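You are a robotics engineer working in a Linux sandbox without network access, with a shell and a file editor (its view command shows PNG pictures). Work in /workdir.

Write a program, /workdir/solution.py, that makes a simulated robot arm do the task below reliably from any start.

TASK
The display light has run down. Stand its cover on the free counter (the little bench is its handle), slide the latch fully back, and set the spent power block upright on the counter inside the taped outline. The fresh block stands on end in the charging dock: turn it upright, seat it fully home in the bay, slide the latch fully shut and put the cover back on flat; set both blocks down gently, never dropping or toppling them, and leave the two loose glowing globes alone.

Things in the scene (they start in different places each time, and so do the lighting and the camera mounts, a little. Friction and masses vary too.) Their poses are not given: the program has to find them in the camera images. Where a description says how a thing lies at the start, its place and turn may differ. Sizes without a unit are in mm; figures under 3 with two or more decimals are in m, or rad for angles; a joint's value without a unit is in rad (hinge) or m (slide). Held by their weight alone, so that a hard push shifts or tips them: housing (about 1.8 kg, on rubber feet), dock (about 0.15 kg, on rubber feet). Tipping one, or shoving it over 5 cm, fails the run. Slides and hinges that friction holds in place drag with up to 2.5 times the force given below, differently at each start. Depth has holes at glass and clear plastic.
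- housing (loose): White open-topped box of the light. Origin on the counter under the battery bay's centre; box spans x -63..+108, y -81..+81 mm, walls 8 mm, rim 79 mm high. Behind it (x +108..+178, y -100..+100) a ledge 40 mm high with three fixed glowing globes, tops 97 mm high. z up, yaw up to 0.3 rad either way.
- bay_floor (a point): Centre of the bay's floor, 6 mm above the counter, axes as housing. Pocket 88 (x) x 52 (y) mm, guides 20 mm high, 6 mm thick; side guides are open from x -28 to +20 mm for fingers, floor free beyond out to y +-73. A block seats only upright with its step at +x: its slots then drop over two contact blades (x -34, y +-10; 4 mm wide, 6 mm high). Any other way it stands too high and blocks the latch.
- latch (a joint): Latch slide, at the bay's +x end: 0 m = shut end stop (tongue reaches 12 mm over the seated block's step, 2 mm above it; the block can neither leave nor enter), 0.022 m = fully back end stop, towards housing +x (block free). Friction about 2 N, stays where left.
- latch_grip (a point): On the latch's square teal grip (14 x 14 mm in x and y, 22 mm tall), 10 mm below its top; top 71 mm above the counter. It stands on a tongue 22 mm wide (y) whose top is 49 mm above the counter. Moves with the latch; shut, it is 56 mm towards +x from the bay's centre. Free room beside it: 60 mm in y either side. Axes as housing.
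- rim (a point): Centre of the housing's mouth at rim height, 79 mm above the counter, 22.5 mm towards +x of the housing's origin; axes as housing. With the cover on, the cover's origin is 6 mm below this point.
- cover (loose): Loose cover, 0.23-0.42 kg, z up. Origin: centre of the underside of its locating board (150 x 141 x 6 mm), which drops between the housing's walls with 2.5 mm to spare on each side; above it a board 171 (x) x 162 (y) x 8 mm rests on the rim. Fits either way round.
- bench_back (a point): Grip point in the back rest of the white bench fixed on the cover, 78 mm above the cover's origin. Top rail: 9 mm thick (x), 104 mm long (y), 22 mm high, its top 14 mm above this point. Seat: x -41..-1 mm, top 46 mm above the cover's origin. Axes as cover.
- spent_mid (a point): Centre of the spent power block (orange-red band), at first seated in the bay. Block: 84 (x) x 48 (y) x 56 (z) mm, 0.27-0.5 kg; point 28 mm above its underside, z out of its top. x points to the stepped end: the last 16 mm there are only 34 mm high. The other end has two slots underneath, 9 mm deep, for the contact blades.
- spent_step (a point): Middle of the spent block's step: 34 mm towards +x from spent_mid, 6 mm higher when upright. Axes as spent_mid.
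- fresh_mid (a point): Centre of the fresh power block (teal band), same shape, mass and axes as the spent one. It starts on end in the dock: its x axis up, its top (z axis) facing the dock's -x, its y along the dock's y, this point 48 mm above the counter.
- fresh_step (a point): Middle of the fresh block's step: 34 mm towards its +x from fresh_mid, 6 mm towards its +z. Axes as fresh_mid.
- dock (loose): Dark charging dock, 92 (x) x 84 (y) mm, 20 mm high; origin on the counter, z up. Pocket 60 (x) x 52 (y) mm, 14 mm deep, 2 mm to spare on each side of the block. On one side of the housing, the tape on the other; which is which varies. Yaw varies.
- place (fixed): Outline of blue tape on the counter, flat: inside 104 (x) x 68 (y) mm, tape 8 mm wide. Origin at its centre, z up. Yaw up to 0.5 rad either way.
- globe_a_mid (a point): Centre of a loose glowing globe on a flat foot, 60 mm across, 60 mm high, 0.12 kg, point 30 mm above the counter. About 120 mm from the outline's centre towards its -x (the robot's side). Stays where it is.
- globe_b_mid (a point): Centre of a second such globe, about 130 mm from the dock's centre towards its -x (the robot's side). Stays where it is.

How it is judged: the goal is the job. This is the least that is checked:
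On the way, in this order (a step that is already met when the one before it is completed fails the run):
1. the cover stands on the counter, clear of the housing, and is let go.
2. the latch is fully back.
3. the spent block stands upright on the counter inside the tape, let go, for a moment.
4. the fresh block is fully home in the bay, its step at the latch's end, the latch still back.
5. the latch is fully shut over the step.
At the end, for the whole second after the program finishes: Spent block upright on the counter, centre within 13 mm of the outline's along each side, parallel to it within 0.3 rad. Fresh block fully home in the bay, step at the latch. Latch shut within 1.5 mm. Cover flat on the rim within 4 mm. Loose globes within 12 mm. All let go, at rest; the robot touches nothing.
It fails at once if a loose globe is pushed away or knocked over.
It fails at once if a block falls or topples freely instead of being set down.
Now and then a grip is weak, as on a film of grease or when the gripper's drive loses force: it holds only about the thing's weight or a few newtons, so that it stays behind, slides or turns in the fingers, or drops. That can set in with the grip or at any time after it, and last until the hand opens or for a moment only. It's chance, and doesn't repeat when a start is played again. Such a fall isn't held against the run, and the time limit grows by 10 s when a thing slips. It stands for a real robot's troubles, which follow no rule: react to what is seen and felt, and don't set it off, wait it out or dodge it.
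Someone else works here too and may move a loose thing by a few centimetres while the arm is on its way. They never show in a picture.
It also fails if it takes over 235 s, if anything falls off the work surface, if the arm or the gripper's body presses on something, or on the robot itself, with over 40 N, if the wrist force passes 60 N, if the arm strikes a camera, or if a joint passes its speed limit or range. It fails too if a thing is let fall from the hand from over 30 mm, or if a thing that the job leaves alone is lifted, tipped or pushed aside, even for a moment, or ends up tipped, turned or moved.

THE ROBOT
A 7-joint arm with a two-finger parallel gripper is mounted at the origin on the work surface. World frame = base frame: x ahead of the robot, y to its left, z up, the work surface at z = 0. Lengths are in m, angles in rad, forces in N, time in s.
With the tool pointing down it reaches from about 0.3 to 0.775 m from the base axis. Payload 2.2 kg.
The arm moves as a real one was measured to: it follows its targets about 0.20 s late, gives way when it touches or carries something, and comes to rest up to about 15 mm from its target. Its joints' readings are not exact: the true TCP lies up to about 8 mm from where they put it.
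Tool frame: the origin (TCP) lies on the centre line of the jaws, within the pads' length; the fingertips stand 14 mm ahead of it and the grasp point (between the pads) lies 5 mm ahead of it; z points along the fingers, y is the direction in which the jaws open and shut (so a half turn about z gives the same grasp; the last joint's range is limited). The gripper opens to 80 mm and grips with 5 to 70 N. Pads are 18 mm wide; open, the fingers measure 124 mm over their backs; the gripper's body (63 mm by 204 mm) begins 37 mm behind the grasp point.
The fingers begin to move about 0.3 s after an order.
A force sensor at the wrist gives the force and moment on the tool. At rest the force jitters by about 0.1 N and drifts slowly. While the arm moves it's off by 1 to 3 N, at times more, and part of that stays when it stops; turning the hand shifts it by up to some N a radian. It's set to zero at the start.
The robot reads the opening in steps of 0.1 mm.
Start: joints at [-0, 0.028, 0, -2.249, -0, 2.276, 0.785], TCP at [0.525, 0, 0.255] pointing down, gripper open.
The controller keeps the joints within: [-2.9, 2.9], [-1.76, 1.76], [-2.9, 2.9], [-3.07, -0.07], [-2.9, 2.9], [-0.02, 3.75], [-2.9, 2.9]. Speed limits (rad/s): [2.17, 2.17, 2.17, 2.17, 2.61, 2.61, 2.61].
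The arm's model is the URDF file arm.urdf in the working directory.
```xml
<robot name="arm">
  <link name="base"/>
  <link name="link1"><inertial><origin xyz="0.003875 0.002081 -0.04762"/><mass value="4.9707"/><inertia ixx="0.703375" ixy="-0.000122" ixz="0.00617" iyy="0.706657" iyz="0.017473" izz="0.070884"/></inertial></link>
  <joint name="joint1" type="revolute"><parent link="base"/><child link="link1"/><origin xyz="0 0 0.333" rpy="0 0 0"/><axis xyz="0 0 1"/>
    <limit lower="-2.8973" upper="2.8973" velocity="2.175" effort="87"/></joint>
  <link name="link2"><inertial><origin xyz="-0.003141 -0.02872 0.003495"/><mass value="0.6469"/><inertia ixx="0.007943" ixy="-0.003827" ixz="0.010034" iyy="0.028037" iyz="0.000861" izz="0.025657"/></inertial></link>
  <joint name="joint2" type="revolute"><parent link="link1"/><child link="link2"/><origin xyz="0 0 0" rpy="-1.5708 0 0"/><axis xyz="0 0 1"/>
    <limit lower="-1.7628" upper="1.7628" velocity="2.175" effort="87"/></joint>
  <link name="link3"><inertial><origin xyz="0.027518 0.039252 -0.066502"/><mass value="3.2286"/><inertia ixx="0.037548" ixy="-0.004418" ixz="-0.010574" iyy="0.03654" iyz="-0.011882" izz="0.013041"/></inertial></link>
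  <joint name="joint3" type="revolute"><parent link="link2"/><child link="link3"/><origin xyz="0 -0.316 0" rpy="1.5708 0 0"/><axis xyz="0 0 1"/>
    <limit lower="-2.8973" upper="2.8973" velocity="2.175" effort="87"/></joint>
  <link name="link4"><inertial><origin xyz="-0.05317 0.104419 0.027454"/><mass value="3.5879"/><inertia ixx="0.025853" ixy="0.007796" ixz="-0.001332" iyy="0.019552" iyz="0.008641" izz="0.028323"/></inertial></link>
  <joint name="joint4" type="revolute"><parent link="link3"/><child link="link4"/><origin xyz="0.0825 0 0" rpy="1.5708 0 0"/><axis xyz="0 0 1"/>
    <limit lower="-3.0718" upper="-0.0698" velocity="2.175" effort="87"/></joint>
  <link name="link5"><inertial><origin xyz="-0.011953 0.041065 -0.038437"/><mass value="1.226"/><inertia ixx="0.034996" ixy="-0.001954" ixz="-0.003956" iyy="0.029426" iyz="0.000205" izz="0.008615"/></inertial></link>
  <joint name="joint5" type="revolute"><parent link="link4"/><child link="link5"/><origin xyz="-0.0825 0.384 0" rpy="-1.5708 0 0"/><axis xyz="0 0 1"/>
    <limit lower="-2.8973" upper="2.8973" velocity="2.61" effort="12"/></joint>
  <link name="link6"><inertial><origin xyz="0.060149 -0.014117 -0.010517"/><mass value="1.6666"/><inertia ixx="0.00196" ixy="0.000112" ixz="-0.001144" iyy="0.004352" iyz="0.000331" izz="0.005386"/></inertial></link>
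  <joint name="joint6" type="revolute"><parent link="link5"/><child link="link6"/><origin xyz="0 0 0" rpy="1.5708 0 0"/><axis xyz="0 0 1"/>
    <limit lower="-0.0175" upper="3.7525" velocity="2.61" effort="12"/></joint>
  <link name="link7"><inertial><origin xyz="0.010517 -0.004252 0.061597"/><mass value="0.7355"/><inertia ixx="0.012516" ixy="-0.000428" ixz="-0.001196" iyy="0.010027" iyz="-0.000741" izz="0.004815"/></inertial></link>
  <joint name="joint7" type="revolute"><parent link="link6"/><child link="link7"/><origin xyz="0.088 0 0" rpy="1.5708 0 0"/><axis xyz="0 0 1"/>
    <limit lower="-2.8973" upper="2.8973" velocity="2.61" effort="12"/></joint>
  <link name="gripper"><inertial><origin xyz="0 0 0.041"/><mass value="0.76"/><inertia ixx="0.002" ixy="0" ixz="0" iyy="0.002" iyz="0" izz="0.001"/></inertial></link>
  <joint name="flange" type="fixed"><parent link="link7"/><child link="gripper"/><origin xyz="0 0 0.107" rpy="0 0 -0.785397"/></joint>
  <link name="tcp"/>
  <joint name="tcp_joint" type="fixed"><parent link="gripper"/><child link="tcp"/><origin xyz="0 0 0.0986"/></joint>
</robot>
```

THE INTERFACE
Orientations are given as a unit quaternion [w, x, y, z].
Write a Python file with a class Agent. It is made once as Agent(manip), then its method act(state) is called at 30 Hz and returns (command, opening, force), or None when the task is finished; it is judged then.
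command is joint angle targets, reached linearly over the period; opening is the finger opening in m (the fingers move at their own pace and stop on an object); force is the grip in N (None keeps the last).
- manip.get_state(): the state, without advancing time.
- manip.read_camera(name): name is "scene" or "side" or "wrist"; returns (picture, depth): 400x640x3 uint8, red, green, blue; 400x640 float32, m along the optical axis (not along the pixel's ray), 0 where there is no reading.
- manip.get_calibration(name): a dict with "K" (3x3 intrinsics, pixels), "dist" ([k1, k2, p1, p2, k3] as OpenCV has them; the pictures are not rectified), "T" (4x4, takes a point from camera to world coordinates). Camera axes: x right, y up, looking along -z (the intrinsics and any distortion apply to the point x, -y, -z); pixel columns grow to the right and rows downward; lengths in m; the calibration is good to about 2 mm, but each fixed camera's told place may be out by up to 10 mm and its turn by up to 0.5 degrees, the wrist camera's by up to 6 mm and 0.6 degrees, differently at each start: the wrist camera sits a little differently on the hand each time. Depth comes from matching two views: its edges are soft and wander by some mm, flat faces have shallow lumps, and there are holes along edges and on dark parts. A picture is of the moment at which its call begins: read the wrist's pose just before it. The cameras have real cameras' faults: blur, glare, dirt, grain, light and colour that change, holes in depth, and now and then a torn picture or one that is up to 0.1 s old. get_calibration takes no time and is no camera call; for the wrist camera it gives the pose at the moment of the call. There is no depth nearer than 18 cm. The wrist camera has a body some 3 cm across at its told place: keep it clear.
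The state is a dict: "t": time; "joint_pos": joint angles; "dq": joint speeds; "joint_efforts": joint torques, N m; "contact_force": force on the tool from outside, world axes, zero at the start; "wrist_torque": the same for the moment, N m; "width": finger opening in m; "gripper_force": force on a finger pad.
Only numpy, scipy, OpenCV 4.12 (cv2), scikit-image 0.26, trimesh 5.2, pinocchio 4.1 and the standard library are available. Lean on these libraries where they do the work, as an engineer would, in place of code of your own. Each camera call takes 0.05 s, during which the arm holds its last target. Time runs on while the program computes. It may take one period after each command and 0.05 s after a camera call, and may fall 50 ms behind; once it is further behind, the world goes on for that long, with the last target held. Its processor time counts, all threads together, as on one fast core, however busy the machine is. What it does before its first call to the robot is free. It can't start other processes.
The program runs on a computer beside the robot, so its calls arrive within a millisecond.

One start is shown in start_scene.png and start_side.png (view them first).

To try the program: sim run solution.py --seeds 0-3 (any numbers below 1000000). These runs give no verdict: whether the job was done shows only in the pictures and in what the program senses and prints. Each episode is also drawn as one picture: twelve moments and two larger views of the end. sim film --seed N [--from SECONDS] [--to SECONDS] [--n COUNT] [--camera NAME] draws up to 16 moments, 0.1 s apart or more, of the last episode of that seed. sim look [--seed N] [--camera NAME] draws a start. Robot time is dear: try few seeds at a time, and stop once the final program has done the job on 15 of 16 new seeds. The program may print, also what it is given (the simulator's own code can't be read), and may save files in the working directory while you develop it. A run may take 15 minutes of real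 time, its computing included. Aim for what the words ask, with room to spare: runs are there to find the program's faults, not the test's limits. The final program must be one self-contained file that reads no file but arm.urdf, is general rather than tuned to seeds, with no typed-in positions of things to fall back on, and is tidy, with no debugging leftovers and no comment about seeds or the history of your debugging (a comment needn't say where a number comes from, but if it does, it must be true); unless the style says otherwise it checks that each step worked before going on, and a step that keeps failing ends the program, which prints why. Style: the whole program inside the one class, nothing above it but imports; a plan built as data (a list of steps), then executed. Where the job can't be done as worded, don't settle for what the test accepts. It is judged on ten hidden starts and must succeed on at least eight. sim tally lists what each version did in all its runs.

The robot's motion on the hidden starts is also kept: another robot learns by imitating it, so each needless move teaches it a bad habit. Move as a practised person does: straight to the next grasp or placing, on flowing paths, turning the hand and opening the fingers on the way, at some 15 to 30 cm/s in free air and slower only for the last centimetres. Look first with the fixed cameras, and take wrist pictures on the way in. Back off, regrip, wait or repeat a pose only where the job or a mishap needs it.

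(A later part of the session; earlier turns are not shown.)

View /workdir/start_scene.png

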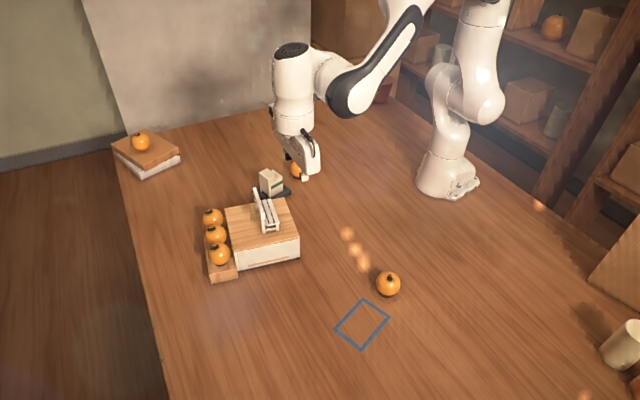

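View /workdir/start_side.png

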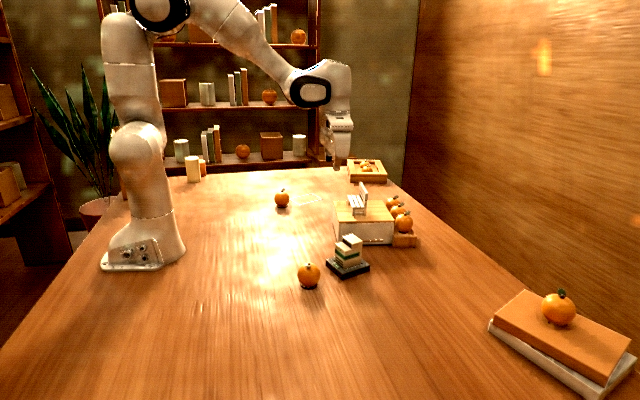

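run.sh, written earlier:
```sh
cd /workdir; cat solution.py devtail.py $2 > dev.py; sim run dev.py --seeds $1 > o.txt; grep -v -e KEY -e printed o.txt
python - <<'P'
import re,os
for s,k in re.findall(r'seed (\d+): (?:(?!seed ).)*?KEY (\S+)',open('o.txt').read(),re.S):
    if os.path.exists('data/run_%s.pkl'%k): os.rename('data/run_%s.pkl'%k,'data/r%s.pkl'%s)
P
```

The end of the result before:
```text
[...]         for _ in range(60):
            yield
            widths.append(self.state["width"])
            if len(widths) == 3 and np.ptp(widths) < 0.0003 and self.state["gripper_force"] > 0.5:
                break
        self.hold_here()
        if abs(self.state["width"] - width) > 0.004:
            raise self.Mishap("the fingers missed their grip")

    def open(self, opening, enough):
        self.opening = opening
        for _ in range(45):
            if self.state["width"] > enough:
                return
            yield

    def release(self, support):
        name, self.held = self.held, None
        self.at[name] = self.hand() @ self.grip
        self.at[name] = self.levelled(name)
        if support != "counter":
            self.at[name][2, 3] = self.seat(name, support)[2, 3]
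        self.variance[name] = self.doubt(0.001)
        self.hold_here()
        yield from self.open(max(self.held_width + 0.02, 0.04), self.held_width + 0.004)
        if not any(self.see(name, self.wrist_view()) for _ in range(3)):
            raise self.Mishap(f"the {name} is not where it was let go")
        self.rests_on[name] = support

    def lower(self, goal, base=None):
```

```bash
cd /workdir; sed -n 520,1000p solution.py
```

```bash
cd /workdir; sed -n 1000,1475p solution.py; cat ed.py run.sh f2.py
```

```text
    def lower(self, goal, base=None):
        """Carry the held thing to above a goal for the hand, and go down until it touches."""
        lip = {"fresh": 0.02, "cover": 0.006}[self.held] if base == "housing" else 0.0
        stops = self.route(goal(), 0.04)
        if (stops[0][0] - self.target)[2, 3] > 0.012:
            stops.insert(0, (self.pose(z=0.012) @ self.target, 0.06))
        return (yield from self.feel_down(stops, goal, base, lip + 0.015))

    def feel_down(self, stops, goal, base, caution):
        """Pass the stops and sink, slowly from the height `caution`, until the held thing bears
        on something. Return the wrench that this adds."""
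        calm = []

        def landed():
            if (self.target - goal())[2, 3] > caution:
                return False
            if len(calm) < 9:
                calm.append(self.wrench(2))
            push = self.wrench(2)[2] - np.median(calm, axis=0)[2]
            self.touching = push > 2
            return push > 4.5 and len(calm) == 9

        sink = [(self.pose(z=height) @ goal(), speed)
                for height, speed in ((caution, 0.1), (0.004, self.SLOW), (-0.014, 0.018))]
        yield from self.move(stops + sink, goal, base, len(stops), landed)
        yield from self.wait(0.13)
        return self.wrench(4) - np.median(calm, axis=0)

    def put_down(self, place, base=None):
        """Set the held thing on a place; if it catches on an edge, step away from that edge."""
        nudge = np.zeros(3)

        def goal():
            hand = self.pose(*nudge) @ place() @ np.linalg.inv(self.grip)
            if base and -hand[2, 2] < np.cos(0.15):
                raise self.Mishap(f"the {self.held} has turned in the fingers")
            return hand

        wrench = yield from self.lower(goal, base)
        for _ in range(7):
            height = (self.hand() - goal())[2, 3]
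            if height < (0.0024 if base == "housing" else 0.012):
                return
            if base != "housing":
                break
            drop = self.SENSOR_HEIGHT + self.grip[2, 3] - self.boxes[self.held][0, 4]
            lever = np.r_[[-wrench[4], wrench[3]] - drop * wrench[:2], 0]
            stops = [(self.pose(z=height + 0.007) @ goal(), 0.05)]
            nudge -= 0.0022 * lever / np.linalg.norm(lever)
            stops.append((self.pose(z=height + 0.007) @ goal(), 0.01))
            wrench = yield from self.feel_down(stops, goal, None, height + 0.007)
        raise self.Mishap("it stands too high")

    def set_aside(self):
        """Let go of the held thing where it came from, or else on the free counter."""
        name, (_, _, hand) = self.held, self.origin
        if np.linalg.norm((hand - self.hand())[:2, 3]) < 0.02 and self.is_level(self.origin[0]):
            calm = self.wrench(4)[2]
            above = self.pose(z=(self.hand() - hand)[2, 3]) @ hand
            yield from self.move([(above, 0.05), (hand, 0.04)],
                                 until=lambda: self.wrench(2)[2] - calm > 8)
            yield from self.wait(self.LAG)
            self.held = None
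            self.hold_here()
            yield from self.open(self.held_width + 0.02, self.held_width + 0.012)
            yield from self.search(name)
        else:
            self.see_grip(self.wrist_view())
            self.at[name] = self.hand() @ self.grip
            spot = self.free_spot(name, self.levelled(name), (0, -0.7, 0.7, -1.5, 1.5))
            yield from self.put_down(lambda: spot)
            yield from self.release("counter")

    def grip_lost(self):
        return self.state["width"] < self.held_width - 0.003

    def search(self, name):
        """Find a thing that left the fingers: where it was picked, or however it lies now."""
        last = self.at[name]
        self.at[name], support, _ = self.origin
        self.variance[name] = self.doubt(0.005)
        if self.see(name, self.wrist_view(), 0.55):
            self.rests_on[name] = support
            return
        self.at[name], self.opening, self.touching = last, 0.068, False
        x, y, z, yaw = self.to_vector(self.target)[:4]
        yield from self.move([(self.pose(z=max(0.17 - z, 0)) @ self.target, 0.18),
                              (self.to_pose([x, y, 0.27, yaw]), 0.18)])
        yield from self.wait(self.LAG)
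        others = [other for other in self.at if other != name]
        for look in range(2):
            view = self.wrist_view()
            clouds = self.fixed_clouds() + [self.cloud("wrist", view["eye"], view["depth"])]
            points = self.unexplained(np.vstack([cloud for _, cloud in clouds]), others)
            points = points[(self.clutter[self.cells(points)] == 0)
                            & (np.linalg.norm(points[:, :2] - last[:2, 3], axis=1) < 0.25)]
            size = 0.15 if name == "cover" else 0.07
            centre = self.densest(points, size)
            points = points[np.linalg.norm(points[:, :2] - centre, axis=1) < size]
            if len(points) < 30:
                raise self.Mishap(f"the {name} is nowhere to be seen")
            if look or np.linalg.norm(centre - self.target[:2, 3]) < 0.04:
                break
            yield from self.move([(self.pose(*(centre - self.target[:2, 3])) @ self.target, 0.2)])
            yield from self.wait(2 * self.LAG)
        self.fit_fallen(name, centre, points, clouds + 2 * clouds[2:])  # the wrist's counts thrice
        self.see(name, view)
        self.rests_on[name] = "housing" if self.is_seated(name, "housing") else "counter"

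    def fit_fallen(self, name, centre, points, clouds):
        """Fit a fallen thing in all six freedoms, starting from each way in which it may lie."""
        top = np.percentile(points[:, 2], 99)
        if name == "cover":
            yaw = np.arctan2(last[1, 0], last[0, 0])
            starts = [self.pose(*centre, max(top - 0.092, 0), yaw + turn, pitch, roll)
                      for turn, pitch, roll in product((0, -0.4, 0.4), repeat=3)]
        else:
            upper = points[points[:, 2] > top - 0.008, :2].astype(np.float32)
            yaw = np.radians(cv2.minAreaRect(upper)[2])
            starts = [self.pose(*centre, yaw=yaw) @ self.screw(np.r_[0, 0, 0, turn])
                      for turn in Rotation.create_group("O").as_rotvec()]
            for start in starts:
                start[2, 3] = top - np.abs(start[2, :3]) @ self.BLOCK_HALF
        self.at[name], share = self.fit_depth(name, starts, clouds, self.at, range(6))
        if share < 0.5:
            raise self.Mishap(f"the {name} cannot be made out")
        if name == "cover" and self.at[name][2, 2] < 0.7:
            raise self.Mishap("the cover has fallen over")
        if self.is_level(self.at[name]):
            self.at[name] = self.squared(name)

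    # ------------------------------------------------------------------ room to move

    def cells(self, points):
        index = np.rint((points[..., :2] - self.MAP_CORNER) / self.CELL).astype(int)
        index = np.clip(index, 0, np.array(self.MAP_SIZE) - 1)
        return index[..., 0], index[..., 1]

    def raster(self, points):
        heights = np.zeros(self.MAP_SIZE)
        np.maximum.at(heights, self.cells(points), points[:, 2])
        return heights

    def obstacle_map(self, margin, without):
        """Heights of all that stands on the counter but one thing, widened by a margin."""
        points = [self.apply(pose, self.skins[name][0])
                  for name, pose in self.at.items() if name != without]
        size = 2 * round(margin / self.CELL) + 1
        return cv2.dilate(np.maximum(self.raster(np.vstack(points)), self.clutter),
                          cv2.getStructuringElement(cv2.MORPH_ELLIPSE, (size, size)))

    def stands_free(self, name):
        points = self.apply(self.at[name], self.skins[name][0])
        return not self.obstacle_map(0.015, name)[self.cells(points)].any()

    def route(self, goal, hover):
        """Stops of the lowest arch that clears everything and ends above the goal."""
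        heights = self.obstacle_map(0.02, self.held)
        body = self.hand_points
        if self.held:
            body = np.vstack([body, self.apply(self.grip, self.skins[self.held][0][::3])])
        shares = np.linspace(0, 1, 21)
        line = np.linspace(self.to_vector(self.target), self.to_vector(goal), len(shares))
        lowest = np.zeros(len(shares))
        for i, vector in enumerate(line):
            points = self.apply(self.to_pose(vector), body)
            lowest[i] = vector[2] + (heights[self.cells(points)] - points[:, 2]).max() + 0.02
        lowest[0] = max(lowest[0], line[0, 2])
        lowest[-1] = max(lowest[-1] + 0.012, line[-1, 2] + hover)
        outline = np.r_[np.c_[shares, lowest], [[0, -1], [1, -1]]]
        corners = np.sort(ConvexHull(outline).vertices)[:-2]
        line[:, 2] = lowest
        return [(self.to_pose(line[i]), self.FAST if i else 0.17) for i in corners]

    def free_spot(self, name, flat, turns, onward=None, grasps=None):
        """The handiest pose on the bare counter with room for a thing and the hand on it."""
        grasps = grasps or [np.linalg.inv(self.grip)]
        heights = self.obstacle_map(0.03, name)
        spots = np.mgrid[0.15:0.7:0.015, -0.55:0.55:0.015].reshape(2, -1).T
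        radius = np.linalg.norm(spots, axis=1)
        room = ndimage.distance_transform_edt(heights == 0)[self.cells(spots)] * self.CELL
        nearest, half_size = (0.315, 0.08) if name == "cover" else (0.34, 0.025)
        usable = (radius > nearest) & (radius < 0.68) & (room > half_size)
        if name == "cover":
            for other in ("tape", "dock"):
                usable &= np.linalg.norm(spots - self.at[other][:2, 3], axis=1) > 0.19
        spots, ends = spots[usable], [pose[:2, 3] for pose in (flat, onward) if pose is not None]
        cost = sum(np.linalg.norm(spots - end, axis=1) for end in ends)
        for globe, end in product(("globe_a", "globe_b"), ends):  # avoid carrying over a globe
            way, offset = spots - end, self.at[globe][:2, 3] - end
            along = np.clip(way @ offset / ((way ** 2).sum(1) + 1e-9), 0, 1)
            miss = np.linalg.norm(along[:, None] * way - offset, axis=1)
            cost += 4 * np.maximum((0.14 if name == "cover" else 0.085) - miss, 0)
        cost = cost[:, None] + 0.12 * np.abs(turns)
        if onward is not None:
            askew = self.to_vector(flat @ grasps[0])[3] - np.arctan2(onward[1, 0], onward[0, 0])
            cost += 0.12 * np.abs(np.add(askew, turns))
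        thing = self.skins[name][0][::7]
        hand = np.vstack([self.apply(grasp, self.hand_points) for grasp in grasps])
        for i, j in zip(*np.unravel_index(np.argsort(cost, axis=None), cost.shape)):
            spot = self.pose(yaw=turns[j]) @ flat
            spot[:2, 3] = spots[i]
            if heights[self.cells(self.apply(spot, thing))].any():
                continue
            points = self.apply(spot, hand)
            if (points[:, 2] - heights[self.cells(points)]).min() > 0.004 \
                    and self.reachable(spot @ grasps[0]):
                return spot
        raise self.Mishap(f"there is no room for the {name} on the counter")

    # ------------------------------------------------------------------ motion

    def move(self, stops, goal=None, watched=None, gate=0, until=None, opening=None, shut=False):
        """Flow through the (pose, speed) stops; return whether until() ended the move.

        The path follows goal() as pictures of the watched and the held thing come in. The hand
        passes stop number `gate` only while they are recognised, and until() counts from there.
        The fingers go to `opening` on the way and, with `shut`, begin to close on arrival.
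        """
        path, times = self.timed_path(stops)
        start, first_grip, calm = self.target, self.grip, self.wrench(6)[:3]
        planned = self.to_vector(goal()) if goal else None
        gate_time = times[gate] if gate else 0.0
        if watched:
            base = self.base_of(watched)
            self.variance[base] = self.variance[base] + self.doubt(0.0015)
        wanted, eased, shift = np.zeros((3, 6))
        clock, rate, misses, seen = 0.0, 1.0, 0, not gate
        now, last_picture = self.state["t"] - self.PERIOD, self.state["t"]
        lifting = bool(goal and self.held and np.allclose(start, self.origin[2], atol=0.003))
        while clock < times[-1]:
            if self.picture_next:
                self.picture_next = False
                closing_in = gate and not lifting and clock > gate_time - 0.2
                recognised = self.watch(None if lifting else watched, closing_in and not seen)
                if lifting and np.linalg.norm((self.grip - first_grip)[:3, 3]) > 0.004:
                    raise self.Mishap(f"the {self.held} slides in the fingers")
                if closing_in:
                    misses = 0 if recognised else misses + 1
                    seen = recognised or (seen and misses < 2)
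                    if misses > 8:
                        raise self.Mishap(f"the {watched or self.held} is not to be seen")
                last_picture, lifting = self.state["t"], False
            step, now = min(self.state["t"] - now, 0.1), self.state["t"]
            if goal:
                wanted = self.to_vector(goal()) - planned
                self.touching &= clock < 0.3
            blend, limit = 1 - np.exp(-step / 0.09), np.repeat([self.NEAR, 0.8], 3) * step
            eased = eased + np.clip(blend * (wanted - eased), -limit, limit)
            shift = shift + blend * (eased - shift)
            behind = self.size(wanted - shift)
            if gate and clock > gate_time + 0.35 and behind > 0.012:
                raise self.Mishap(f"the {watched or self.held} has moved")
            halt = gate and clock > gate_time + 0.1 and (behind > 0.006 or not seen)
            rate = np.clip(rate + (-step if halt else step) / 0.3, 0, 1)
            clock += rate * step
            self.target = self.to_pose(path(min(clock, times[-1])) + shift)

            if opening and clock > times[1] + 0.1:
                self.opening = opening
            if shut and seen and clock > times[-1] - 0.22:
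                self.opening = 0.0
            if lifting and self.state["gripper_force"] < 0.6 * self.squeeze:
                raise self.Mishap("the grip is weak")
            if self.held and self.grip_lost():
                raise self.Mishap(f"the {self.held} slipped from the fingers")
            if np.linalg.norm(self.wrench(3)[:3] - calm) > 22:
                self.hold_here()
                raise self.Mishap("the hand ran into something")
            if until and clock > gate_time and until():
                return True
            if lifting:
                self.picture_next = (self.hand() - start)[2, 3] > 0.007
            elif goal and now - last_picture > 0.19 and not self.touching:
                worthwhile = watched and (self.hand() - goal())[2, 3] > 0.018
                self.picture_next = clock > gate_time + 0.02 and (worthwhile or not seen)
            yield
        self.picture_next = False
        return False

    def timed_path(self, stops):
        """A smooth path over time, and when it is at its start, at each stop and at its end."""
        knots = np.array([self.to_vector(pose) for pose in [self.target] + [s[0] for s in stops]])
        spans, joints = [], self.joints
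        for start, end, (_, speed) in zip(knots, knots[1:], stops):
            span = max(np.linalg.norm((end - start)[:3]) / speed,
                       np.linalg.norm((end - start)[3:]) / self.TURN_RATE, 1e-3)
            count = int(span / 0.05) + 1
            for vector in np.linspace(start, end, count + 1)[1:]:
                before = joints
                joints, error = self.inverse(self.to_pose(vector), joints, 3)
                if error > 0.01:
                    raise self.Mishap("the way leads out of the arm's reach")
                span = max(span, count * np.abs(joints - before).max() / 1.6)
            spans.append(span)
        times = np.r_[0, np.cumsum(spans)]
        tick, half = 0.01, 0.24
        window = np.hanning(round(2 * half / tick) + 1)
        clock = np.arange(0, times[-1] + 2 * half + tick, tick)
        samples = make_interp_spline(times, knots, k=1)(np.clip(clock - half, 0, times[-1]))
        samples = ndimage.convolve1d(samples, window / window.sum(), axis=0, mode="nearest")
        return make_interp_spline(clock, samples, k=1), np.r_[times + half, clock[-1]]

    def brake(self):
        (before, earlier), (now, joints) = self.trail[-2], self.trail[-1]
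        step = (joints - earlier) * self.PERIOD / (now - before)
        for share in np.cumsum([0.8, 0.6, 0.4, 0.2]):
            self.target = self.kinematics(joints + share * step)[0]
            yield
        yield from self.wait(0.3)
        self.hold_here()

    def wait(self, seconds):
        for _ in range(round(seconds / self.PERIOD)):
            yield

    def hold_here(self, push=(0, 0, 0)):
        """Make the hand's present pose its target, but for a slight push."""
        self.target = self.last_target = self.pose(*push) @ self.hand()
        self.joints = self.inverse(self.target, self.state["joint_pos"] + self.joint_offset, 1, 0)[0]
        self.trail = deque([(self.state["t"] - k * self.PERIOD, self.joints) for k in (6, 1)],
                           maxlen=8)
        self.picture_next = False

    def wrench(self, count):
        return np.median(list(self.forces)[-count:], axis=0)

    def hand(self):
        joints = self.state["joint_pos"] + self.joint_offset
        return self.kinematics(joints)[0]

    def kinematics(self, joints):
        jacobian = pin.computeFrameJacobian(self.model, self.data, joints, self.tool,
                                            pin.LOCAL_WORLD_ALIGNED)
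        return pin.updateFramePlacement(self.model, self.data, self.tool).homogeneous, jacobian

    def inverse(self, pose, joints, rounds, relax=0.06):
        """Joints for a hand pose, easing towards an untwisted arm; and the error that is left."""
        low, high = self.model.lowerPositionLimit, self.model.upperPositionLimit
        twist = np.array([0, 0, 1, 0, 8, 0, 0])
        for _ in range(rounds):
            hand, jacobian = self.kinematics(joints)
            error = np.r_[(pose - hand)[:3, 3], pin.log3(pose[:3, :3] @ hand[:3, :3].T)]
            excess = joints - np.clip(joints, low + 0.15, high - 0.15)
            change = np.linalg.solve(
                1e5 * jacobian.T @ jacobian + np.diag(1 + twist + 30 * (excess != 0)),
                1e5 * jacobian.T @ error - relax * (twist * joints + 30 * excess))
            change /= max(1, np.abs(change).max() / 0.3)
            joints = np.clip(joints + change, low + 0.06, high - 0.06)
        return joints, np.abs(error).max()

    def reachable(self, pose):
        x, y, _, yaw = self.to_vector(pose)[:4]
        bearing = np.arctan2(y, x)
        start = np.array([bearing, 0.4, 0, -2.2, 0, 2.6, np.pi / 4 + bearing - yaw])
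        joints, error = self.inverse(pose, start, 25)
        spare = np.minimum(joints - self.model.lowerPositionLimit,
                           self.model.upperPositionLimit - joints)
        return error < 0.001 and spare.min() > 0.12 and spare[6] > 0.25 and joints[3] < -0.9

    def joint_command(self):
        """Joint targets that make the soft, sticky arm follow the hand's target closely."""
        now = self.state["t"]
        relax = min(0.06, 10 * np.abs(self.target - self.last_target).max())
        (t0, q0), (t1, q1) = self.trail[-2], self.trail[-1]
        change = self.inverse(self.target, self.joints, 2, relax)[0] - q1
        self.joints = q1 + change / max(1, np.abs(change).max() / (1.8 * (now - t1)))
        self.last_target = self.target
        self.trail.append((now, self.joints))
        trail = make_interp_spline(*zip(*self.trail), k=1)
        before, after = (q1 - q0) / (t1 - t0), (self.joints - q1) / (now - t1)
        acceleration = 2 * (after - before) / (now - t0)
        velocity = after + acceleration * ((now - t1) / 2 - self.PERIOD)
        error = trail(now - self.LAG) - self.joint_offset - self.state["joint_pos"]
        speed_error = trail(now - self.LAG, 1) - self.state["dq"]
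        if not self.touching:
            self.integral += 3 * self.PERIOD * np.clip(error, -0.01, 0.01)
            self.integral = np.clip(self.integral, -0.04, 0.04)
        self.payload += 0.2 * ((3.5 if self.held else 0) - self.payload)

        jacobian = self.kinematics(self.joints)[1]
        stiffness = self.JOINT_STIFFNESS + jacobian.T @ self.TOOL_STIFFNESS @ jacobian
        damping = self.JOINT_DAMPING + jacobian.T @ self.TOOL_DAMPING @ jacobian
        inertia = pin.crba(self.model, self.data, self.joints) + 0.03 * np.eye(7)
        torque = (damping @ velocity + inertia @ np.clip(acceleration, -6, 6) + self.TORQUE_BIAS
                  + self.FRICTION * np.tanh((velocity + error) / 0.008)
                  + jacobian[2] * self.payload)
        lead = 0.025 if self.picture_next else 0.0  # half of the hold that a picture causes
        command = (trail(now - self.PERIOD + lead) - self.joint_offset + self.integral
                   + np.linalg.solve(stiffness, torque) + 0.8 * error + 0.04 * speed_error)
        return np.clip(command, self.model.lowerPositionLimit + 0.02,
                       self.model.upperPositionLimit - 0.02)

    # ------------------------------------------------------------------ the wrist camera

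    def calibrate_wrist(self):
        """Find how the camera sits on the hand, from the fingertips and from the counter."""
        self.state = self.manip.get_state()
        calibration = self.manip.get_calibration("wrist")
        self.lens, self.rays["wrist"] = calibration["K"], self.pixel_rays(calibration)
        self.joint_offset = np.zeros(7)
        self.mount = np.linalg.inv(self.hand()) @ calibration["T"]
        depths = [self.manip.read_camera("wrist")[1] for _ in range(3)]
        found = np.median([self.finger_outline(depth) for depth in depths], axis=0)
        half = self.state["width"] / 2 - 0.0006
        marks = np.array([[-0.0008, -half, 0.0063], [-0.0008, half, 0.0063], [0.0047, 0, 0.0093]])

        def outline(offset):
            pixels = self.project(self.pose(*offset) @ self.mount, marks)[0]
            return np.array([pixels[0, 0], pixels[1, 0], pixels[2, 1]])

        offset = np.zeros(3)
        for _ in range(3):
            slope = np.array([outline(offset + d) - outline(offset) for d in 1e-4 * np.eye(3)]).T
            offset += 1e-4 * np.linalg.solve(slope, found - outline(offset))
        if np.linalg.norm(offset) < 0.012:
            self.mount = self.pose(*offset) @ self.mount
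        self.offset_variance = np.diag(np.r_[0, np.full(5, 0.006), 0, 0.005, 0.005, 0] ** 2)
        self.level_wrist(self.state["joint_pos"], depths[-1], 0.0005)

    @staticmethod
    def finger_outline(depth):
        """Columns of the pads' faces and row of the tips: the fingers are too near to have depth."""
        labels = ndimage.label(cv2.medianBlur((depth == 0).astype(np.uint8), 5))[0]
        columns, rows = [], []
        for side, view in ((1, labels[:, :400]), (-1, labels[:, :399:-1])):
            finger = view == np.bincount(view[-1], minlength=2)[1:].argmax() + 1
            top = finger.any(1).argmax()
            face = view.shape[1] - 0.5 - finger[top + 15:top + 40, ::-1].argmax(1).mean()
            columns.append(face if side > 0 else depth.shape[1] - 1 - face)
            rows.append(np.median(finger[:, max(int(face) - 55, 0):int(face) - 18].argmax(0)))
        return columns + [np.mean(rows)]

    def level_wrist(self, joints, depth, height_noise):
        """Kalman update of the joint offsets and the camera's tilt: the counter is at z = 0."""
        hand, jacobian = self.kinematics(joints + self.joint_offset)
        points = self.apply(hand @ self.mount,
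                            (self.rays["wrist"][::5, ::5] * depth[::5, ::5, None]).reshape(-1, 3))
        points = points[np.abs(points[:, 2]) < 0.02]
        if len(points) < 1500:
            return
        slope_x, slope_y, height = self.fit_plane(points - [*hand[:2, 3], 0], (0.005, 0.002, 0.002))
        effect = np.c_[jacobian[2:5], np.r_[np.zeros((1, 3)), hand[:2, :3]]]
        noise = np.diag([height_noise, 0.002, 0.002]) ** 2
        spread = self.offset_variance @ effect.T
        gain = spread @ np.linalg.inv(effect @ spread + noise)
        change = gain @ [-height, -slope_y, slope_x]
        self.offset_variance -= gain @ spread.T
        self.joint_offset = self.joint_offset + change[:7]
        self.mount = self.screw(np.r_[0, 0, 0, change[7:]]) @ self.mount

    def wrist_view(self):
        self.state = self.manip.get_state()
        picture, depth = self.manip.read_camera("wrist")
        joints = self.state["joint_pos"] - self.BLUR_LAG * self.state["dq"]
        if self.calibrating:
            self.level_wrist(joints, depth, 0.01)
        hand, jacobian = self.kinematics(joints + self.joint_offset)
        motion = jacobian @ self.state["dq"]
        self.state = self.manip.get_state()
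        shades = np.log(np.arange(256, dtype=np.float32) + 30)
        return {"hand": hand, "eye": hand @ self.mount, "depth": depth,
                "image": cv2.GaussianBlur(cv2.LUT(picture, shades), (0, 0), 1.4),
                "motion": motion}

    def watch(self, name, decisive):
        """Take a picture on the way; return whether the held and the watched thing were seen.

        The fixed cameras are asked as well if a decisive picture is not convincing, or if the
        cover in the hand hides the housing.
        """
        view = self.wrist_view()
        in_hand = not self.held or self.see_grip(view)
        if not name:
            return in_hand
        if self.held == "cover":
            if decisive:
                self.survey([name], 0.005)
            return in_hand
        if self.see(name, view, 0.55 if decisive else 0.0):
            return in_hand
```

```text
            return in_hand
        if decisive and np.linalg.norm(view["motion"][:2]) < 0.04:
            self.survey([name], 0.005)
            return self.see(name, view) and in_hand
        return False

    def see(self, name, view, needed=0.0):
        """Kalman update of a resting thing's pose; return whether it was recognised."""
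        base, level = self.base_of(name), [0, 1, 5]
        if base != "housing" or name == "cover":
            parts = [name]
        else:
            parts = [part for part in self.group(base) if part != "latch" or self.held]
        frame = self.pose(*self.at[parts[0]][:3, 3])
        change, quality, noise = self.fit_edges(
            view, {part: self.at[part] for part in parts}, frame, level,
            [0.02, 0.02, 0.001, 1e-4, 1e-4, 0.2], 0.25 if self.variance[base][0, 0] < 8e-6 else 0.05)
        if quality <= needed or abs(change[2]) > 0.005:
            return False
        speed, spin = np.split(view["motion"], 2)
        smear = np.r_[speed + np.cross(spin, (frame - view["hand"])[:3, 3]), spin]
        noise = (noise[np.ix_(level, level)] * 30 / quality ** 4
                 + np.outer(smear[level], smear[level]) * self.BLUR_LAG ** 2
                 + self.doubt(0.0003 + 0.01 * self.size(smear)))
        variance, surprise = self.variance[base] + self.doubt(0.0003), change[level]
        if surprise @ np.linalg.solve(variance + noise, surprise) > 14:
            self.variance[base] = variance + np.outer(surprise, surprise) / 4  # if seen again, accept
            return False
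        gain = variance @ np.linalg.inv(variance + noise)
        self.variance[base] = variance - gain @ variance
        x, y, yaw = gain @ surprise
        self.relocate(base, frame @ self.pose(x, y, 0, yaw) @ np.linalg.inv(frame) @ self.at[base])
        return True

    def fit_grip(self, view, grip):
        searched = (2, 4) if self.held == "cover" else (0, 2, 4)
        return self.fit_edges(view, {self.held: view["hand"] @ grip}, view["hand"], searched,
                              [0.002, 0.001, 0.002, 0.002, 0.005, 0.01], 0.25)

    def see_grip(self, view):
        """Follow the held thing if it slides or turns in the hand; return whether it was seen."""
        for turns, needed in (([0], 0.0), (np.linspace(-0.9, 0.9, 10), 0.5)):
            fits = [self.fit_grip(view, self.pose(pitch=turn) @ self.seen_grip) for turn in turns]
            turn, (change, quality, _) = max(zip(turns, fits), key=lambda pair: pair[1][1])
            if quality > needed:
                x, z, pitch = change[0], change[2], change[4] + turn
                if quality > 0.45 and (np.abs([x, z, pitch]) > [0.0015, 0.0025, 0.05]).any():
                    slip = self.pose(x, 0, z, pitch=pitch)
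                    self.grip, self.seen_grip = slip @ self.grip, slip @ self.seen_grip
                return True
        return False

    def see_latch(self, view, reluctance):
        """Correct the latch's believed position if the picture clearly shows another."""
        frame = self.at["latch"] @ self.pose(0.056, 0, 0.05)
        change, quality, _ = self.fit_edges(view, {"latch": self.at["latch"]}, frame, (0,),
                                            [0.02, 0.002, 0.0003, 1e-4, 1e-4, 0.01], reluctance)
        if quality > 0.45 and abs(change[0]) > 0.003:
            position = np.clip(self.latch_position() + change[0], self.LATCH_SHUT, self.LATCH_BACK)
            self.at["latch"] = self.at["housing"] @ self.pose(position)

    def project(self, eye, points):
        local = self.apply(np.linalg.inv(eye), points) * [1, -1, -1]
        depth = np.maximum(local[:, 2], 1e-3)
        return (local / depth[:, None]) @ self.lens[:2].T, depth

    def visible_edges(self, view, parts):
        """Points on the parts' visible edges: place, direction, weight, whether on a crease."""
        eye = view["eye"][:3, 3]
        rows = []
        for name, pose in parts.items():
            edges = self.edges[name] @ pose[:3, :3].T
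            edges[:, 0] += pose[:3, 3]
            rows.append(edges)
        points, first, second = np.vstack(rows).transpose(1, 0, 2)
        facing = sum(((eye - points) * normal).sum(1) > 0 for normal in (first, second))
        pixels, depth = self.project(view["eye"], points)
        keep = ((facing > 0) & (depth > 0.03) & ((points[:, 2] > 0.0002) | (self.held in parts))
                & (pixels > 5).all(1) & (pixels < [634, 394]).all(1))
        solids = [(self.hand_boxes(self.state["width"])[:2], view["hand"])]
        poses = {**self.at, **({self.held: view["hand"] @ self.grip} if self.held else {}), **parts}
        solids += [(self.boxes[name], pose) for name, pose in poses.items()
                   if np.linalg.norm(pose[:2, 3] - view["hand"][:2, 3]) < 0.25]
        keep &= np.cumsum(keep) % (keep.sum() // 260 + 1) == 0
        lifted = points + 0.0002 * (first + second)
        for boxes, pose in solids:
            back = np.linalg.inv(pose)
            keep[keep] = ~self.hidden(self.apply(back, lifted[keep]), self.apply(back, eye), boxes)
        points, directions = points[keep], np.cross(first, second)[keep]
        sight = (points - eye) / np.linalg.norm(points - eye, axis=1, keepdims=True)
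        weights = np.linalg.norm(np.cross(sight, directions), axis=1)
        return points, directions, weights, facing[keep] == 2

    def edge_profiles(self, view, points, directions, frame, reach):
        """Edge strength across each model edge, and the pixels it moves per unit of motion."""
        pixels = self.project(view["eye"], points)[0]
        along = self.project(view["eye"], points + 1e-4 * directions)[0] - pixels
        along /= np.linalg.norm(along, axis=1, keepdims=True) + 1e-12
        across = along[:, ::-1] * [1, -1]
        axes = frame[:3, :3].T
        motions = [*axes] + [np.cross(axis, points - frame[:3, 3]) for axis in axes]
        slopes = np.array([((self.project(view["eye"], points + 1e-5 * motion)[0] - pixels)
                            * across).sum(1) for motion in motions]).T / 1e-5
        grid = pixels[:, None] + np.arange(-reach - 1, reach + 2)[:, None] * across[:, None]
        grid, along = grid.astype(np.float32), along.astype(np.float32)
        colour = sum(cv2.remap(view["image"], grid + k * along[:, None], None, cv2.INTER_LINEAR,
                               borderMode=cv2.BORDER_REPLICATE) for k in (-4.5, -1.5, 1.5, 4.5))
        step = (colour[:, 2:] - colour[:, :-2]) / 4
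        return np.sqrt(np.einsum("ijk,ijk->ij", step, step)), slopes

    def fit_edges(self, view, parts, frame, searched, spread, reluctance):
        """Lay the parts' edges on the picture's: the motion in a frame, its quality and variance.

        The `searched` freedoms are tried on a grid. The best few motions and no motion at all are
        then refined in all six freedoms, held back by their spreads; a jump must fit better by
        `reluctance`. The quality is the share of edges matched in the worst direction, or 0 if
        the parts are not recognised.
        """
        points, directions, weights, _ = self.visible_edges(view, parts)
        if weights.sum() < 8:
            return np.zeros(6), 0.0, None
        searched, reach = list(searched), 100
        strength, slopes = self.edge_profiles(view, points, directions, frame, reach)
        faint = np.clip(3.5 * np.median(strength[:, reach - 25:reach + 25]), 0.025, 0.05)
        peaks = strength * (strength == ndimage.maximum_filter1d(strength, 5, axis=1))
        peaks = peaks ** 2 / (peaks ** 2 + faint ** 2)
        reward = ndimage.grey_dilation(peaks, structure=-np.linspace(-1, 1, 13)[None] ** 2)
        alike = (directions @ directions.T) ** 2 @ weights
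        reward *= (weights / np.sqrt(alike + 10))[:, None]
        ticks = [np.arange(-12, 13) * 0.0014 if k < 3 else np.arange(-4, 5) * 0.025 for k in searched]
        grid = np.stack(np.meshgrid(*ticks), -1).astype(np.float32)
        index = grid.reshape(-1, len(searched)) @ slopes[:, searched].T.astype(np.float32)
        index = index.clip(-reach, reach) + np.arange(reach + 0.5, reward.size, 2 * reach + 1, "f")
        score = reward.take(index.astype(np.intp)).sum(1).reshape(grid.shape[:-1])
        summits = score == ndimage.maximum_filter(score, (3, 3, 9)[:score.ndim])
        starts = grid[summits][np.argsort(-score[summits])[:3]]

        fits = []
        for start in [0 * starts[0], *starts]:
            change = np.zeros(6)
            change[searched] = start
            fits.append(self.refine_edges(view, parts, frame, change, faint, searched, spread))
        change, quality, variance, share = max(
            fits, key=lambda fit: fit[1] + fit[3] - reluctance * min(self.size(fit[0]) / 0.004, 1))
        return change, quality if quality > 0.2 and share > 0.55 else 0.0, variance

    def refine_edges(self, view, parts, frame, change, faint, searched, spread):
        """Robust least squares on the nearest edges: motion, quality, variance, share matched."""
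        def moved_by(motion):
            return frame @ self.screw(motion) @ np.linalg.inv(frame)

        points, directions, weights, crease = self.visible_edges(
            view, {name: moved_by(change) @ pose for name, pose in parts.items()})
        if weights.sum() < 8:
            return change, 0.0, None, 0.0
        rows, prior = np.arange(len(points)), np.diag(1 / np.square(spread))
        start = change
        for reach in (8, 5, 4):
            moved = moved_by(change) @ np.linalg.inv(moved_by(start))
            strength, slopes = self.edge_profiles(view, self.apply(moved, points),
                                                  directions @ moved[:3, :3].T, frame, reach)
            peak = strength[:, 1:-1].argmax(1) + 1
            left, top, right = (strength[rows, peak + k] for k in (-1, 0, 1))
            found = (top >= left) & (top >= right) & (top > faint)
            offset = peak - reach + found * (right - left) / (2 * abs(2 * top - left - right) + 1e-6)
            update = np.zeros(6)
            for _ in range(4):
                miss = offset - slopes @ update
                trust = 0.2 * weights * found / (1 + (miss / (0.4 * reach)) ** 2) ** 2
                variance = np.linalg.inv(slopes.T * trust @ slopes + prior)
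                update = variance @ (slopes.T * trust @ offset - prior @ (change - start))
            change = change + update
        matched = found & (np.abs(offset - slopes @ update) < 2.5)
        weights = weights * np.where(crease & ~matched, 0.3, 1)  # a crease need not show
        slopes = (slopes * np.repeat([1, 25], 3))[:, searched] / 3000
        worst = eigh(slopes.T * (weights * matched) @ slopes,
                     slopes.T * weights @ slopes + 0.3 * np.eye(len(searched)), eigvals_only=True)[0]
        return change, worst, variance, np.average(matched, weights=weights)

    # ------------------------------------------------------------------ the fixed cameras

    @staticmethod
    def pixel_rays(calibration):
        x, y = cv2.initInverseRectificationMap(calibration["K"], calibration["dist"], None,
                                               np.eye(3), (640, 400), cv2.CV_32FC1)
        return np.dstack([x, -y, -np.ones_like(x)])

    def calibrate_fixed(self, camera):
        calibration = self.manip.get_calibration(camera)
        self.cameras[camera], self.rays[camera] = calibration["T"], self.pixel_rays(calibration)

    def level_fixed(self, camera, depth):
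        """Correct a fixed camera's tilt and height so that it sees the counter at z = 0."""
        points = self.apply(self.cameras[camera],
                            (self.rays[camera][::4, ::4] * depth[::4, ::4, None]).reshape(-1, 3))
        points = points[(np.abs(points[:, 2]) < 0.03) & self.within_reach(points)]
        centre = self.pose(*points[:, :2].mean(0))
        slope_x, slope_y, height = self.fit_plane(points - centre[:3, 3], (0.012, 0.006, 0.005))
        self.cameras[camera] = (centre @ self.screw([0, 0, -height, -slope_y, slope_x, 0])
                                @ np.linalg.inv(centre) @ self.cameras[camera])

    def register_fixed(self):
        """Shift the fixed cameras so that they see the housing where the hand has found it."""
        middle = np.array([0.04, 0, 0])
        for camera, cloud in zip(self.FIXED_CAMERAS, self.fixed_clouds()):
            found, share = self.fit_depth("housing", [self.at["housing"]], [cloud], self.at)
            error = self.apply(self.at["housing"], middle) - self.apply(found, middle)
            if share > 0.6 and np.linalg.norm(error) < 0.03:
                self.cameras[camera] = self.pose(*error) @ self.cameras[camera]
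                for name in ("dock", "tape", "globe_a", "globe_b") if self.calibrating else ():
                    self.relocate(name, self.pose(*error / 2) @ self.at[name])
        self.calibrating = False

    def fixed_clouds(self):
        clouds = [self.cloud(camera, self.cameras[camera], self.manip.read_camera(camera)[1])
                  for camera in self.FIXED_CAMERAS]
        self.state = self.manip.get_state()
        return clouds

    def cloud(self, camera, eye, depth):
        """A camera's place, and the points it sees above the counter, less the smeared edges."""
        smooth = cv2.medianBlur(depth, 3)
        jump = cv2.morphologyEx(smooth, cv2.MORPH_GRADIENT, np.ones((3, 3), np.uint8))
        height = self.rays[camera] @ eye[2, :3].astype(np.float32) * depth + eye[2, 3]
        keep = (depth > 0) & (jump < 0.022 * depth) & (height > 0.009) & (height < 0.19)
        points = self.apply(eye, self.rays[camera][keep] * depth[keep, None])
        return eye[:3, 3], points[self.within_reach(points)]

    @staticmethod
    def within_reach(points):
        radius = np.hypot(points[..., 0], points[..., 1])
        return (radius > 0.2) & (radius < 0.85) & (points[..., 0] > 0.05)

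    def densest(self, points, size):
        density = ndimage.gaussian_filter(1.0 * (self.raster(points) > 0), size / self.CELL / 3)
        return self.MAP_CORNER + self.CELL * np.array(ndimage.maximum_position(density))

    def unexplained(self, points, names, margin=0.012):
        """The points that lie neither on the named things nor on the hand."""
        solids = [(self.boxes[name], self.at[name]) for name in names if name != "tape"]
        for boxes, pose in solids + [(self.hand_boxes(self.state["width"]), self.hand())]:
            local = self.apply(np.linalg.inv(pose), points)
            near = ((local > boxes[:, 0:6:2].min(0) - margin)
                    & (local < boxes[:, 1:6:2].max(0) + margin)).all(1)
            near[near] = self.distance(local[near], boxes) < margin
            points = points[~near]
        return points

    def survey(self, names, least=0.012):
        """Look with the fixed cameras whether someone has moved the named things."""
        clouds = self.fixed_clouds()
        bases = [self.base_of(name) for name in names if name not in ("tape", self.held)]
        for name in dict.fromkeys(bases):
            found, share = self.fit_depth(name, [self.at[name]], clouds, self.at)
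            if share > 0.6 and self.apart(self.at[name], found) > least:
                self.relocate(name, found)
                self.variance[name] = self.doubt(0.005)

    def fit_depth(self, name, starts, clouds, others, freedoms=(0, 1, 5)):
        """The best pose of a thing by point-to-plane ICP, and the share of points it explains."""
        parts, freedoms = self.group(name), list(freedoms)
        inside = [np.linalg.inv(self.at[name]) @ self.at[part] for part in parts]
        skin = np.vstack([self.apply(pose, self.skins[part][0]) for part, pose in zip(parts, inside)])
        normals = np.vstack([self.skins[part][1] @ pose[:3, :3].T for part, pose in zip(parts, inside)])
        samples = []
        for eye, points in clouds:
            local = self.apply(np.linalg.inv(starts[0]), points)
            points = points[((local > skin.min(0) - 0.06) & (local < skin.max(0) + 0.06)).all(1)]
            points = self.unexplained(points[::len(points) // 1500 + 1],
                                      [other for other in others if other not in parts])
            if len(points) > 15:
                samples.append((eye, points[::len(points) // 500 + 1]))
        best = (starts[0], 0.0)
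        for pose in starts if samples else []:
            views = []
            for eye, points in samples:
                facing = ((self.apply(np.linalg.inv(pose), eye) - skin) * normals).sum(1) > 0
                views.append((points, cKDTree(skin[facing], balanced_tree=False), normals[facing]))
            for scale in np.geomspace(0.03, 0.003, 12):
                rows = []
                for points, tree, faces in views:
                    gap, nearest = tree.query(self.apply(np.linalg.inv(pose), points))
                    normal = faces[nearest] @ pose[:3, :3].T
                    miss = ((points - self.apply(pose, tree.data[nearest])) * normal).sum(1)
                    rows.append(np.c_[normal, np.cross(points - pose[:3, 3], normal), miss, gap])
                rows = np.vstack(rows)
                slopes, trust = rows[:, freedoms], 1 / (1 + (rows[:, 7] / scale) ** 2)
                damping = np.diag(np.repeat([0.5, 0.001], 3)[freedoms])
                change = np.zeros(6)
                change[freedoms] = np.linalg.solve(slopes.T * trust @ slopes + damping,
                                                   slopes.T * trust @ rows[:, 6])
                centre = self.pose(*pose[:3, 3])
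                pose = centre @ self.screw(change) @ np.linalg.inv(centre) @ pose
            share = np.mean(1 / (1 + (rows[:, 7] / 0.007) ** 4))
            if share > best[1]:
                best = (pose, share)
        return best

    def find_tape(self, shots):
        """Match the outline to a top view of how much bluer than its surroundings the counter is."""
        cell = 0.004
        ground = np.mgrid[0.2:0.85:cell, -0.6:0.6:cell, 0:1][..., 0].transpose(1, 2, 0)
        evidence = np.zeros(ground.shape[:2], np.float32)
        for camera, (picture, depth) in shots.items():
            calibration = self.manip.get_calibration(camera)
            colour = picture.astype(np.float32)
            blue = (colour[..., 2] - colour[..., 0]) / (colour[..., 2] + colour[..., 0] + 30)
            flat = cv2.undistort(np.dstack([blue, cv2.medianBlur(depth, 5)]),
                                 calibration["K"], calibration["dist"])
            local = self.apply(np.linalg.inv(self.cameras[camera]), ground) * [1, -1, -1]
            pixels = (local / local[..., 2:] @ calibration["K"][:2].T).astype(np.float32)
            blue, distance = cv2.split(cv2.remap(flat, pixels, None, cv2.INTER_LINEAR))
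            bare = np.abs(distance - local[..., 2]) < 0.02
            ridge = cv2.morphologyEx(blue, cv2.MORPH_TOPHAT, np.ones((7, 7), np.uint8))
            evidence += np.minimum(ridge, 0.3) * bare
        evidence[self.obstacle_footprints(ground)] = 0
        patch = np.mgrid[-20:21, -20:21, 0:1][..., 0].transpose(1, 2, 0).reshape(-1, 3) * cell
        best = (0.0, None)
        for yaw in np.arange(-0.6, 0.61, 0.05):
            gap = self.distance(self.apply(self.pose(yaw=-yaw), patch), self.boxes["tape"])
            band, beside = np.exp(-(gap / 0.003) ** 2), np.exp(-((gap - 0.012) / 0.004) ** 2)
            kernel = (band / band.sum() - beside / beside.sum()).reshape(41, 41)
            score = cv2.filter2D(evidence, -1, kernel)
            if score.max() > best[0]:
                best = (score.max(), self.pose(*ground[ndimage.maximum_position(score)], yaw))
        if best[0] < 0.04:
            raise self.Mishap("the taped outline is not to be seen")
        return best[1]

    def obstacle_footprints(self, ground):
        points = np.vstack([self.apply(pose, self.skins[name][0]) for name, pose in self.at.items()])
        return ndimage.maximum_filter(self.raster(points), 7)[self.cells(ground)] > 0

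    # ------------------------------------------------------------------ geometry

    def base_of(self, name):
        return self.rests_on[name] if self.rests_on.get(name) in ("housing", "dock") else name

    def group(self, name):
        """A thing and, if it is the housing or the dock, what it carries."""
        return [name] + [part for part, base in self.rests_on.items() if base == name != "tape"]

    def relocate(self, name, pose):
        change = pose @ np.linalg.inv(self.at[name])
        for part in self.group(name):
            self.at[part] = change @ self.at[part]

    @staticmethod
    def pose(x=0.0, y=0.0, z=0.0, yaw=0.0, pitch=0.0, roll=0.0):
        matrix = np.eye(4)
        matrix[:3, :3] = pin.rpy.rpyToMatrix(float(roll), float(pitch), float(yaw))
        matrix[:3, 3] = x, y, z
        return matrix

    @staticmethod
    def screw(motion):
        """The matrix of a shift and a rotation vector."""
        motion = np.asarray(motion, float)
        return pin.SE3(pin.exp3(motion[3:]), motion[:3]).homogeneous

    def to_vector(self, hand):
        """Position, yaw, pitch and roll of a hand pose, the yaw within the last joint's sweep."""
        roll, pitch, yaw = pin.rpy.matrixToRpy((hand @ self.DOWN)[:3, :3].copy())
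        middle = np.arctan2(hand[1, 3], hand[0, 3]) + np.pi / 4
        return np.r_[hand[:3, 3], middle + (yaw - middle + np.pi) % (2 * np.pi) - np.pi, pitch, roll]

    def to_pose(self, vector):
        return self.pose(*vector) @ self.DOWN

    @staticmethod
    def apply(pose, points):
        return points @ pose[:3, :3].T + pose[:3, 3]

    @staticmethod
    def turn_onto(source, target):
        return Rotation.align_vectors([target], [source])[0].as_matrix()

    @staticmethod
    def size(motion):
        """Roughly how far a shift and a turn move the points of a hand-sized thing."""
        return np.abs(motion * np.repeat([1, 0.06], 3)).max()

    def apart(self, first, second):
        change = np.linalg.inv(first) @ second
        return self.size(np.r_[change[:3, 3], pin.log3(change[:3, :3])])

    @staticmethod
    def doubt(distance):
        """The covariance of the x, y and yaw of a thing known to within a distance."""
        return np.diag([distance, distance, distance / 0.08]) ** 2

    @staticmethod
    def is_level(pose):
        return np.abs(pose[2, :3]).max() > np.cos(0.03)

    @staticmethod
    def up_axis(pose):
        axis = np.abs(pose[2, :3]).argmax()
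        return np.eye(3)[axis] * np.sign(pose[2, axis])

    @staticmethod
    def fit_plane(points, tolerances):
        """The two slopes and the height at the origin of the plane through most of the points."""
        terms = np.c_[points[:, :2], np.ones(len(points))]
        plane = np.array([0, 0, np.median(points[:, 2])])
        for tolerance in tolerances:
            keep = np.abs(terms @ plane - points[:, 2]) < tolerance
            plane = np.linalg.lstsq(terms[keep], points[keep, 2], rcond=None)[0]
        return plane

    @staticmethod
    def hand_boxes(opening):
        """The two fingers, the gripper's body, the wrist and the camera, in the hand's frame."""
        half = 500 * opening
        return np.array([(-11, 11, half + 0.5, half + 22, -37, 10, 0),
                         (-11, 11, -half - 22, -half - 0.5, -37, 10, 0),
                         (-32, 32, -102, 102, -104, -37, 0), (-46, 46, -46, 46, -220, -104, 0),
                         (60, 95, -36, -1, -102, -67, 0)]) / 1000

    @staticmethod
    def distance(points, boxes):
        """Signed distance from points to a union of rounded boxes."""
        nearest = np.full(len(points), np.inf)
        for box in boxes:
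            x, y, z = (np.maximum(box[0:6:2] - points, points - box[1:6:2]) + box[6]).T
            outside = np.sqrt(np.maximum(x, 0) ** 2 + np.maximum(y, 0) ** 2 + np.maximum(z, 0) ** 2)
            inside = np.minimum(np.maximum(np.maximum(x, y), z), 0)
            nearest = np.minimum(nearest, outside + inside - box[6])
        return nearest

    @staticmethod
    def hidden(points, eye, boxes):
        """Which of the points have a box between them and the eye."""
        rays, inset = (eye - points + 1e-12)[:, None], 0.25 * boxes[:, 6:]
        low = (boxes[:, 0:6:2] + inset - points[:, None]) / rays
        high = (boxes[:, 1:6:2] - inset - points[:, None]) / rays
        enter, leave = np.minimum(low, high).max(2), np.maximum(low, high).min(2)
        return ((enter < leave) & (leave > 0) & (enter < 1)).any(1)

    def skin(self, boxes, spacing):
        """Points on the outside of a union of rounded boxes, and their normals."""
        points, normals = [], []
        for box, axis, side in product(boxes, range(3), (0, 1)):
            low, high, radius = box[0:6:2], box[1:6:2], box[6]
            ticks = [np.linspace(a, b, 2 * int(np.ceil((b - a) / spacing)) + 1)[1::2]
                     for a, b in zip(low, high)]
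            ticks[axis] = [box[2 * axis + side]]
            face = np.stack(np.meshgrid(*ticks), -1).reshape(-1, 3)
            normal = np.tile(np.eye(3)[axis] * (2 * side - 1), (len(face), 1))
            if radius:
                core = np.clip(face, low + radius, high - radius)
                normal = (face - core) / np.linalg.norm(face - core, axis=1, keepdims=True)
                face = core + radius * normal
            points.append(face)
            normals.append(normal)
        points, normals = np.vstack(points), np.vstack(normals)
        outside = self.distance(points + 0.001 * normals, boxes) > 0.0005
        return points[outside], normals[outside]

    def sharp_edges(self, boxes):
        """Rows of a point on an outer edge of a union of boxes and the normals of its two faces."""
        rows = []
        for box, (a, b), (side_a, side_b) in product(boxes[boxes[:, 6] == 0],
                                                     combinations(range(3), 2),
                                                     product((0, 1), repeat=2)):
            along = 3 - a - b
            low, high = box[2 * along:2 * along + 2]
            for position in np.arange(low + 0.0015, high - 0.001, 0.0025):
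                row = np.zeros((3, 3))
                row[0, [a, b, along]] = box[2 * a + side_a], box[2 * b + side_b], position
                row[1, a], row[2, b] = 2 * side_a - 1, 2 * side_b - 1
                rows.append(row)
        rows = np.reshape(rows, (-1, 3, 3))
        skew = 0.0002 * (rows[:, 1] - rows[:, 2])
        return rows[(self.distance(rows[:, 0] + skew, boxes) > 0)
                    & (self.distance(rows[:, 0] - skew, boxes) > 0)]
def edit(*pairs,fn='solution.py'):
    s=open(fn).read()
    for a,b in pairs:
        assert s.count(a)==1,(s.count(a),a)
        s=s.replace(a,b)
    open(fn,'w').write(s)
def method(name,text,fn='solution.py'):
    import re
    s=open(fn).read();m=re.search(r'    def %s\(.*?\n(?=\n    (def |@|# --))'%name,s,re.S);assert m,name
    open(fn,'w').write(s[:m.start()]+text.lstrip('\n')+s[m.end()+(not text):])
cd /workdir; cat solution.py devtail.py $2 > dev.py; sim run dev.py --seeds $1 > o.txt; grep -v -e KEY -e printed o.txt
python - <<'P'
import re,os
for s,k in re.findall(r'seed (\d+): (?:(?!seed ).)*?KEY (\S+)',open('o.txt').read(),re.S):
    if os.path.exists('data/run_%s.pkl'%k): os.rename('data/run_%s.pkl'%k,'data/r%s.pkl'%s)
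P

_B2 = Agent
class Agent(_B2):
    def lower(s, goal, base=None):
        s.n = getattr(s, 'n', -1) + 1
        if s.n == MODES[int(s.key[-2:]) % len(MODES)]:
            s.arm = (s.target[:2, 3].copy(), np.linalg.norm((goal() - s.target)[:2, 3]) * np.random.uniform(.02, .8)); print('DROP', s.n, s.held, s.arm[1])
        return (yield from super().lower(goal, base))
    def search(s, name):
        yield from super().search(name); s.ev('found', name, s.v6(s.at[name]), s.at[name][2, :3].round(2), s.rests_on[name])
    def fault(s, r):
        if getattr(s, 'arm', None) and np.linalg.norm(s.target[:2, 3] - s.arm[0]) > s.arm[1]: s.arm = None; s.till = s.state['t'] + .2
        return (r[0], s.held_width + .004, r[2]) if s.state['t'] < getattr(s, 'till', -1) else r
MODES=[0,4]
```

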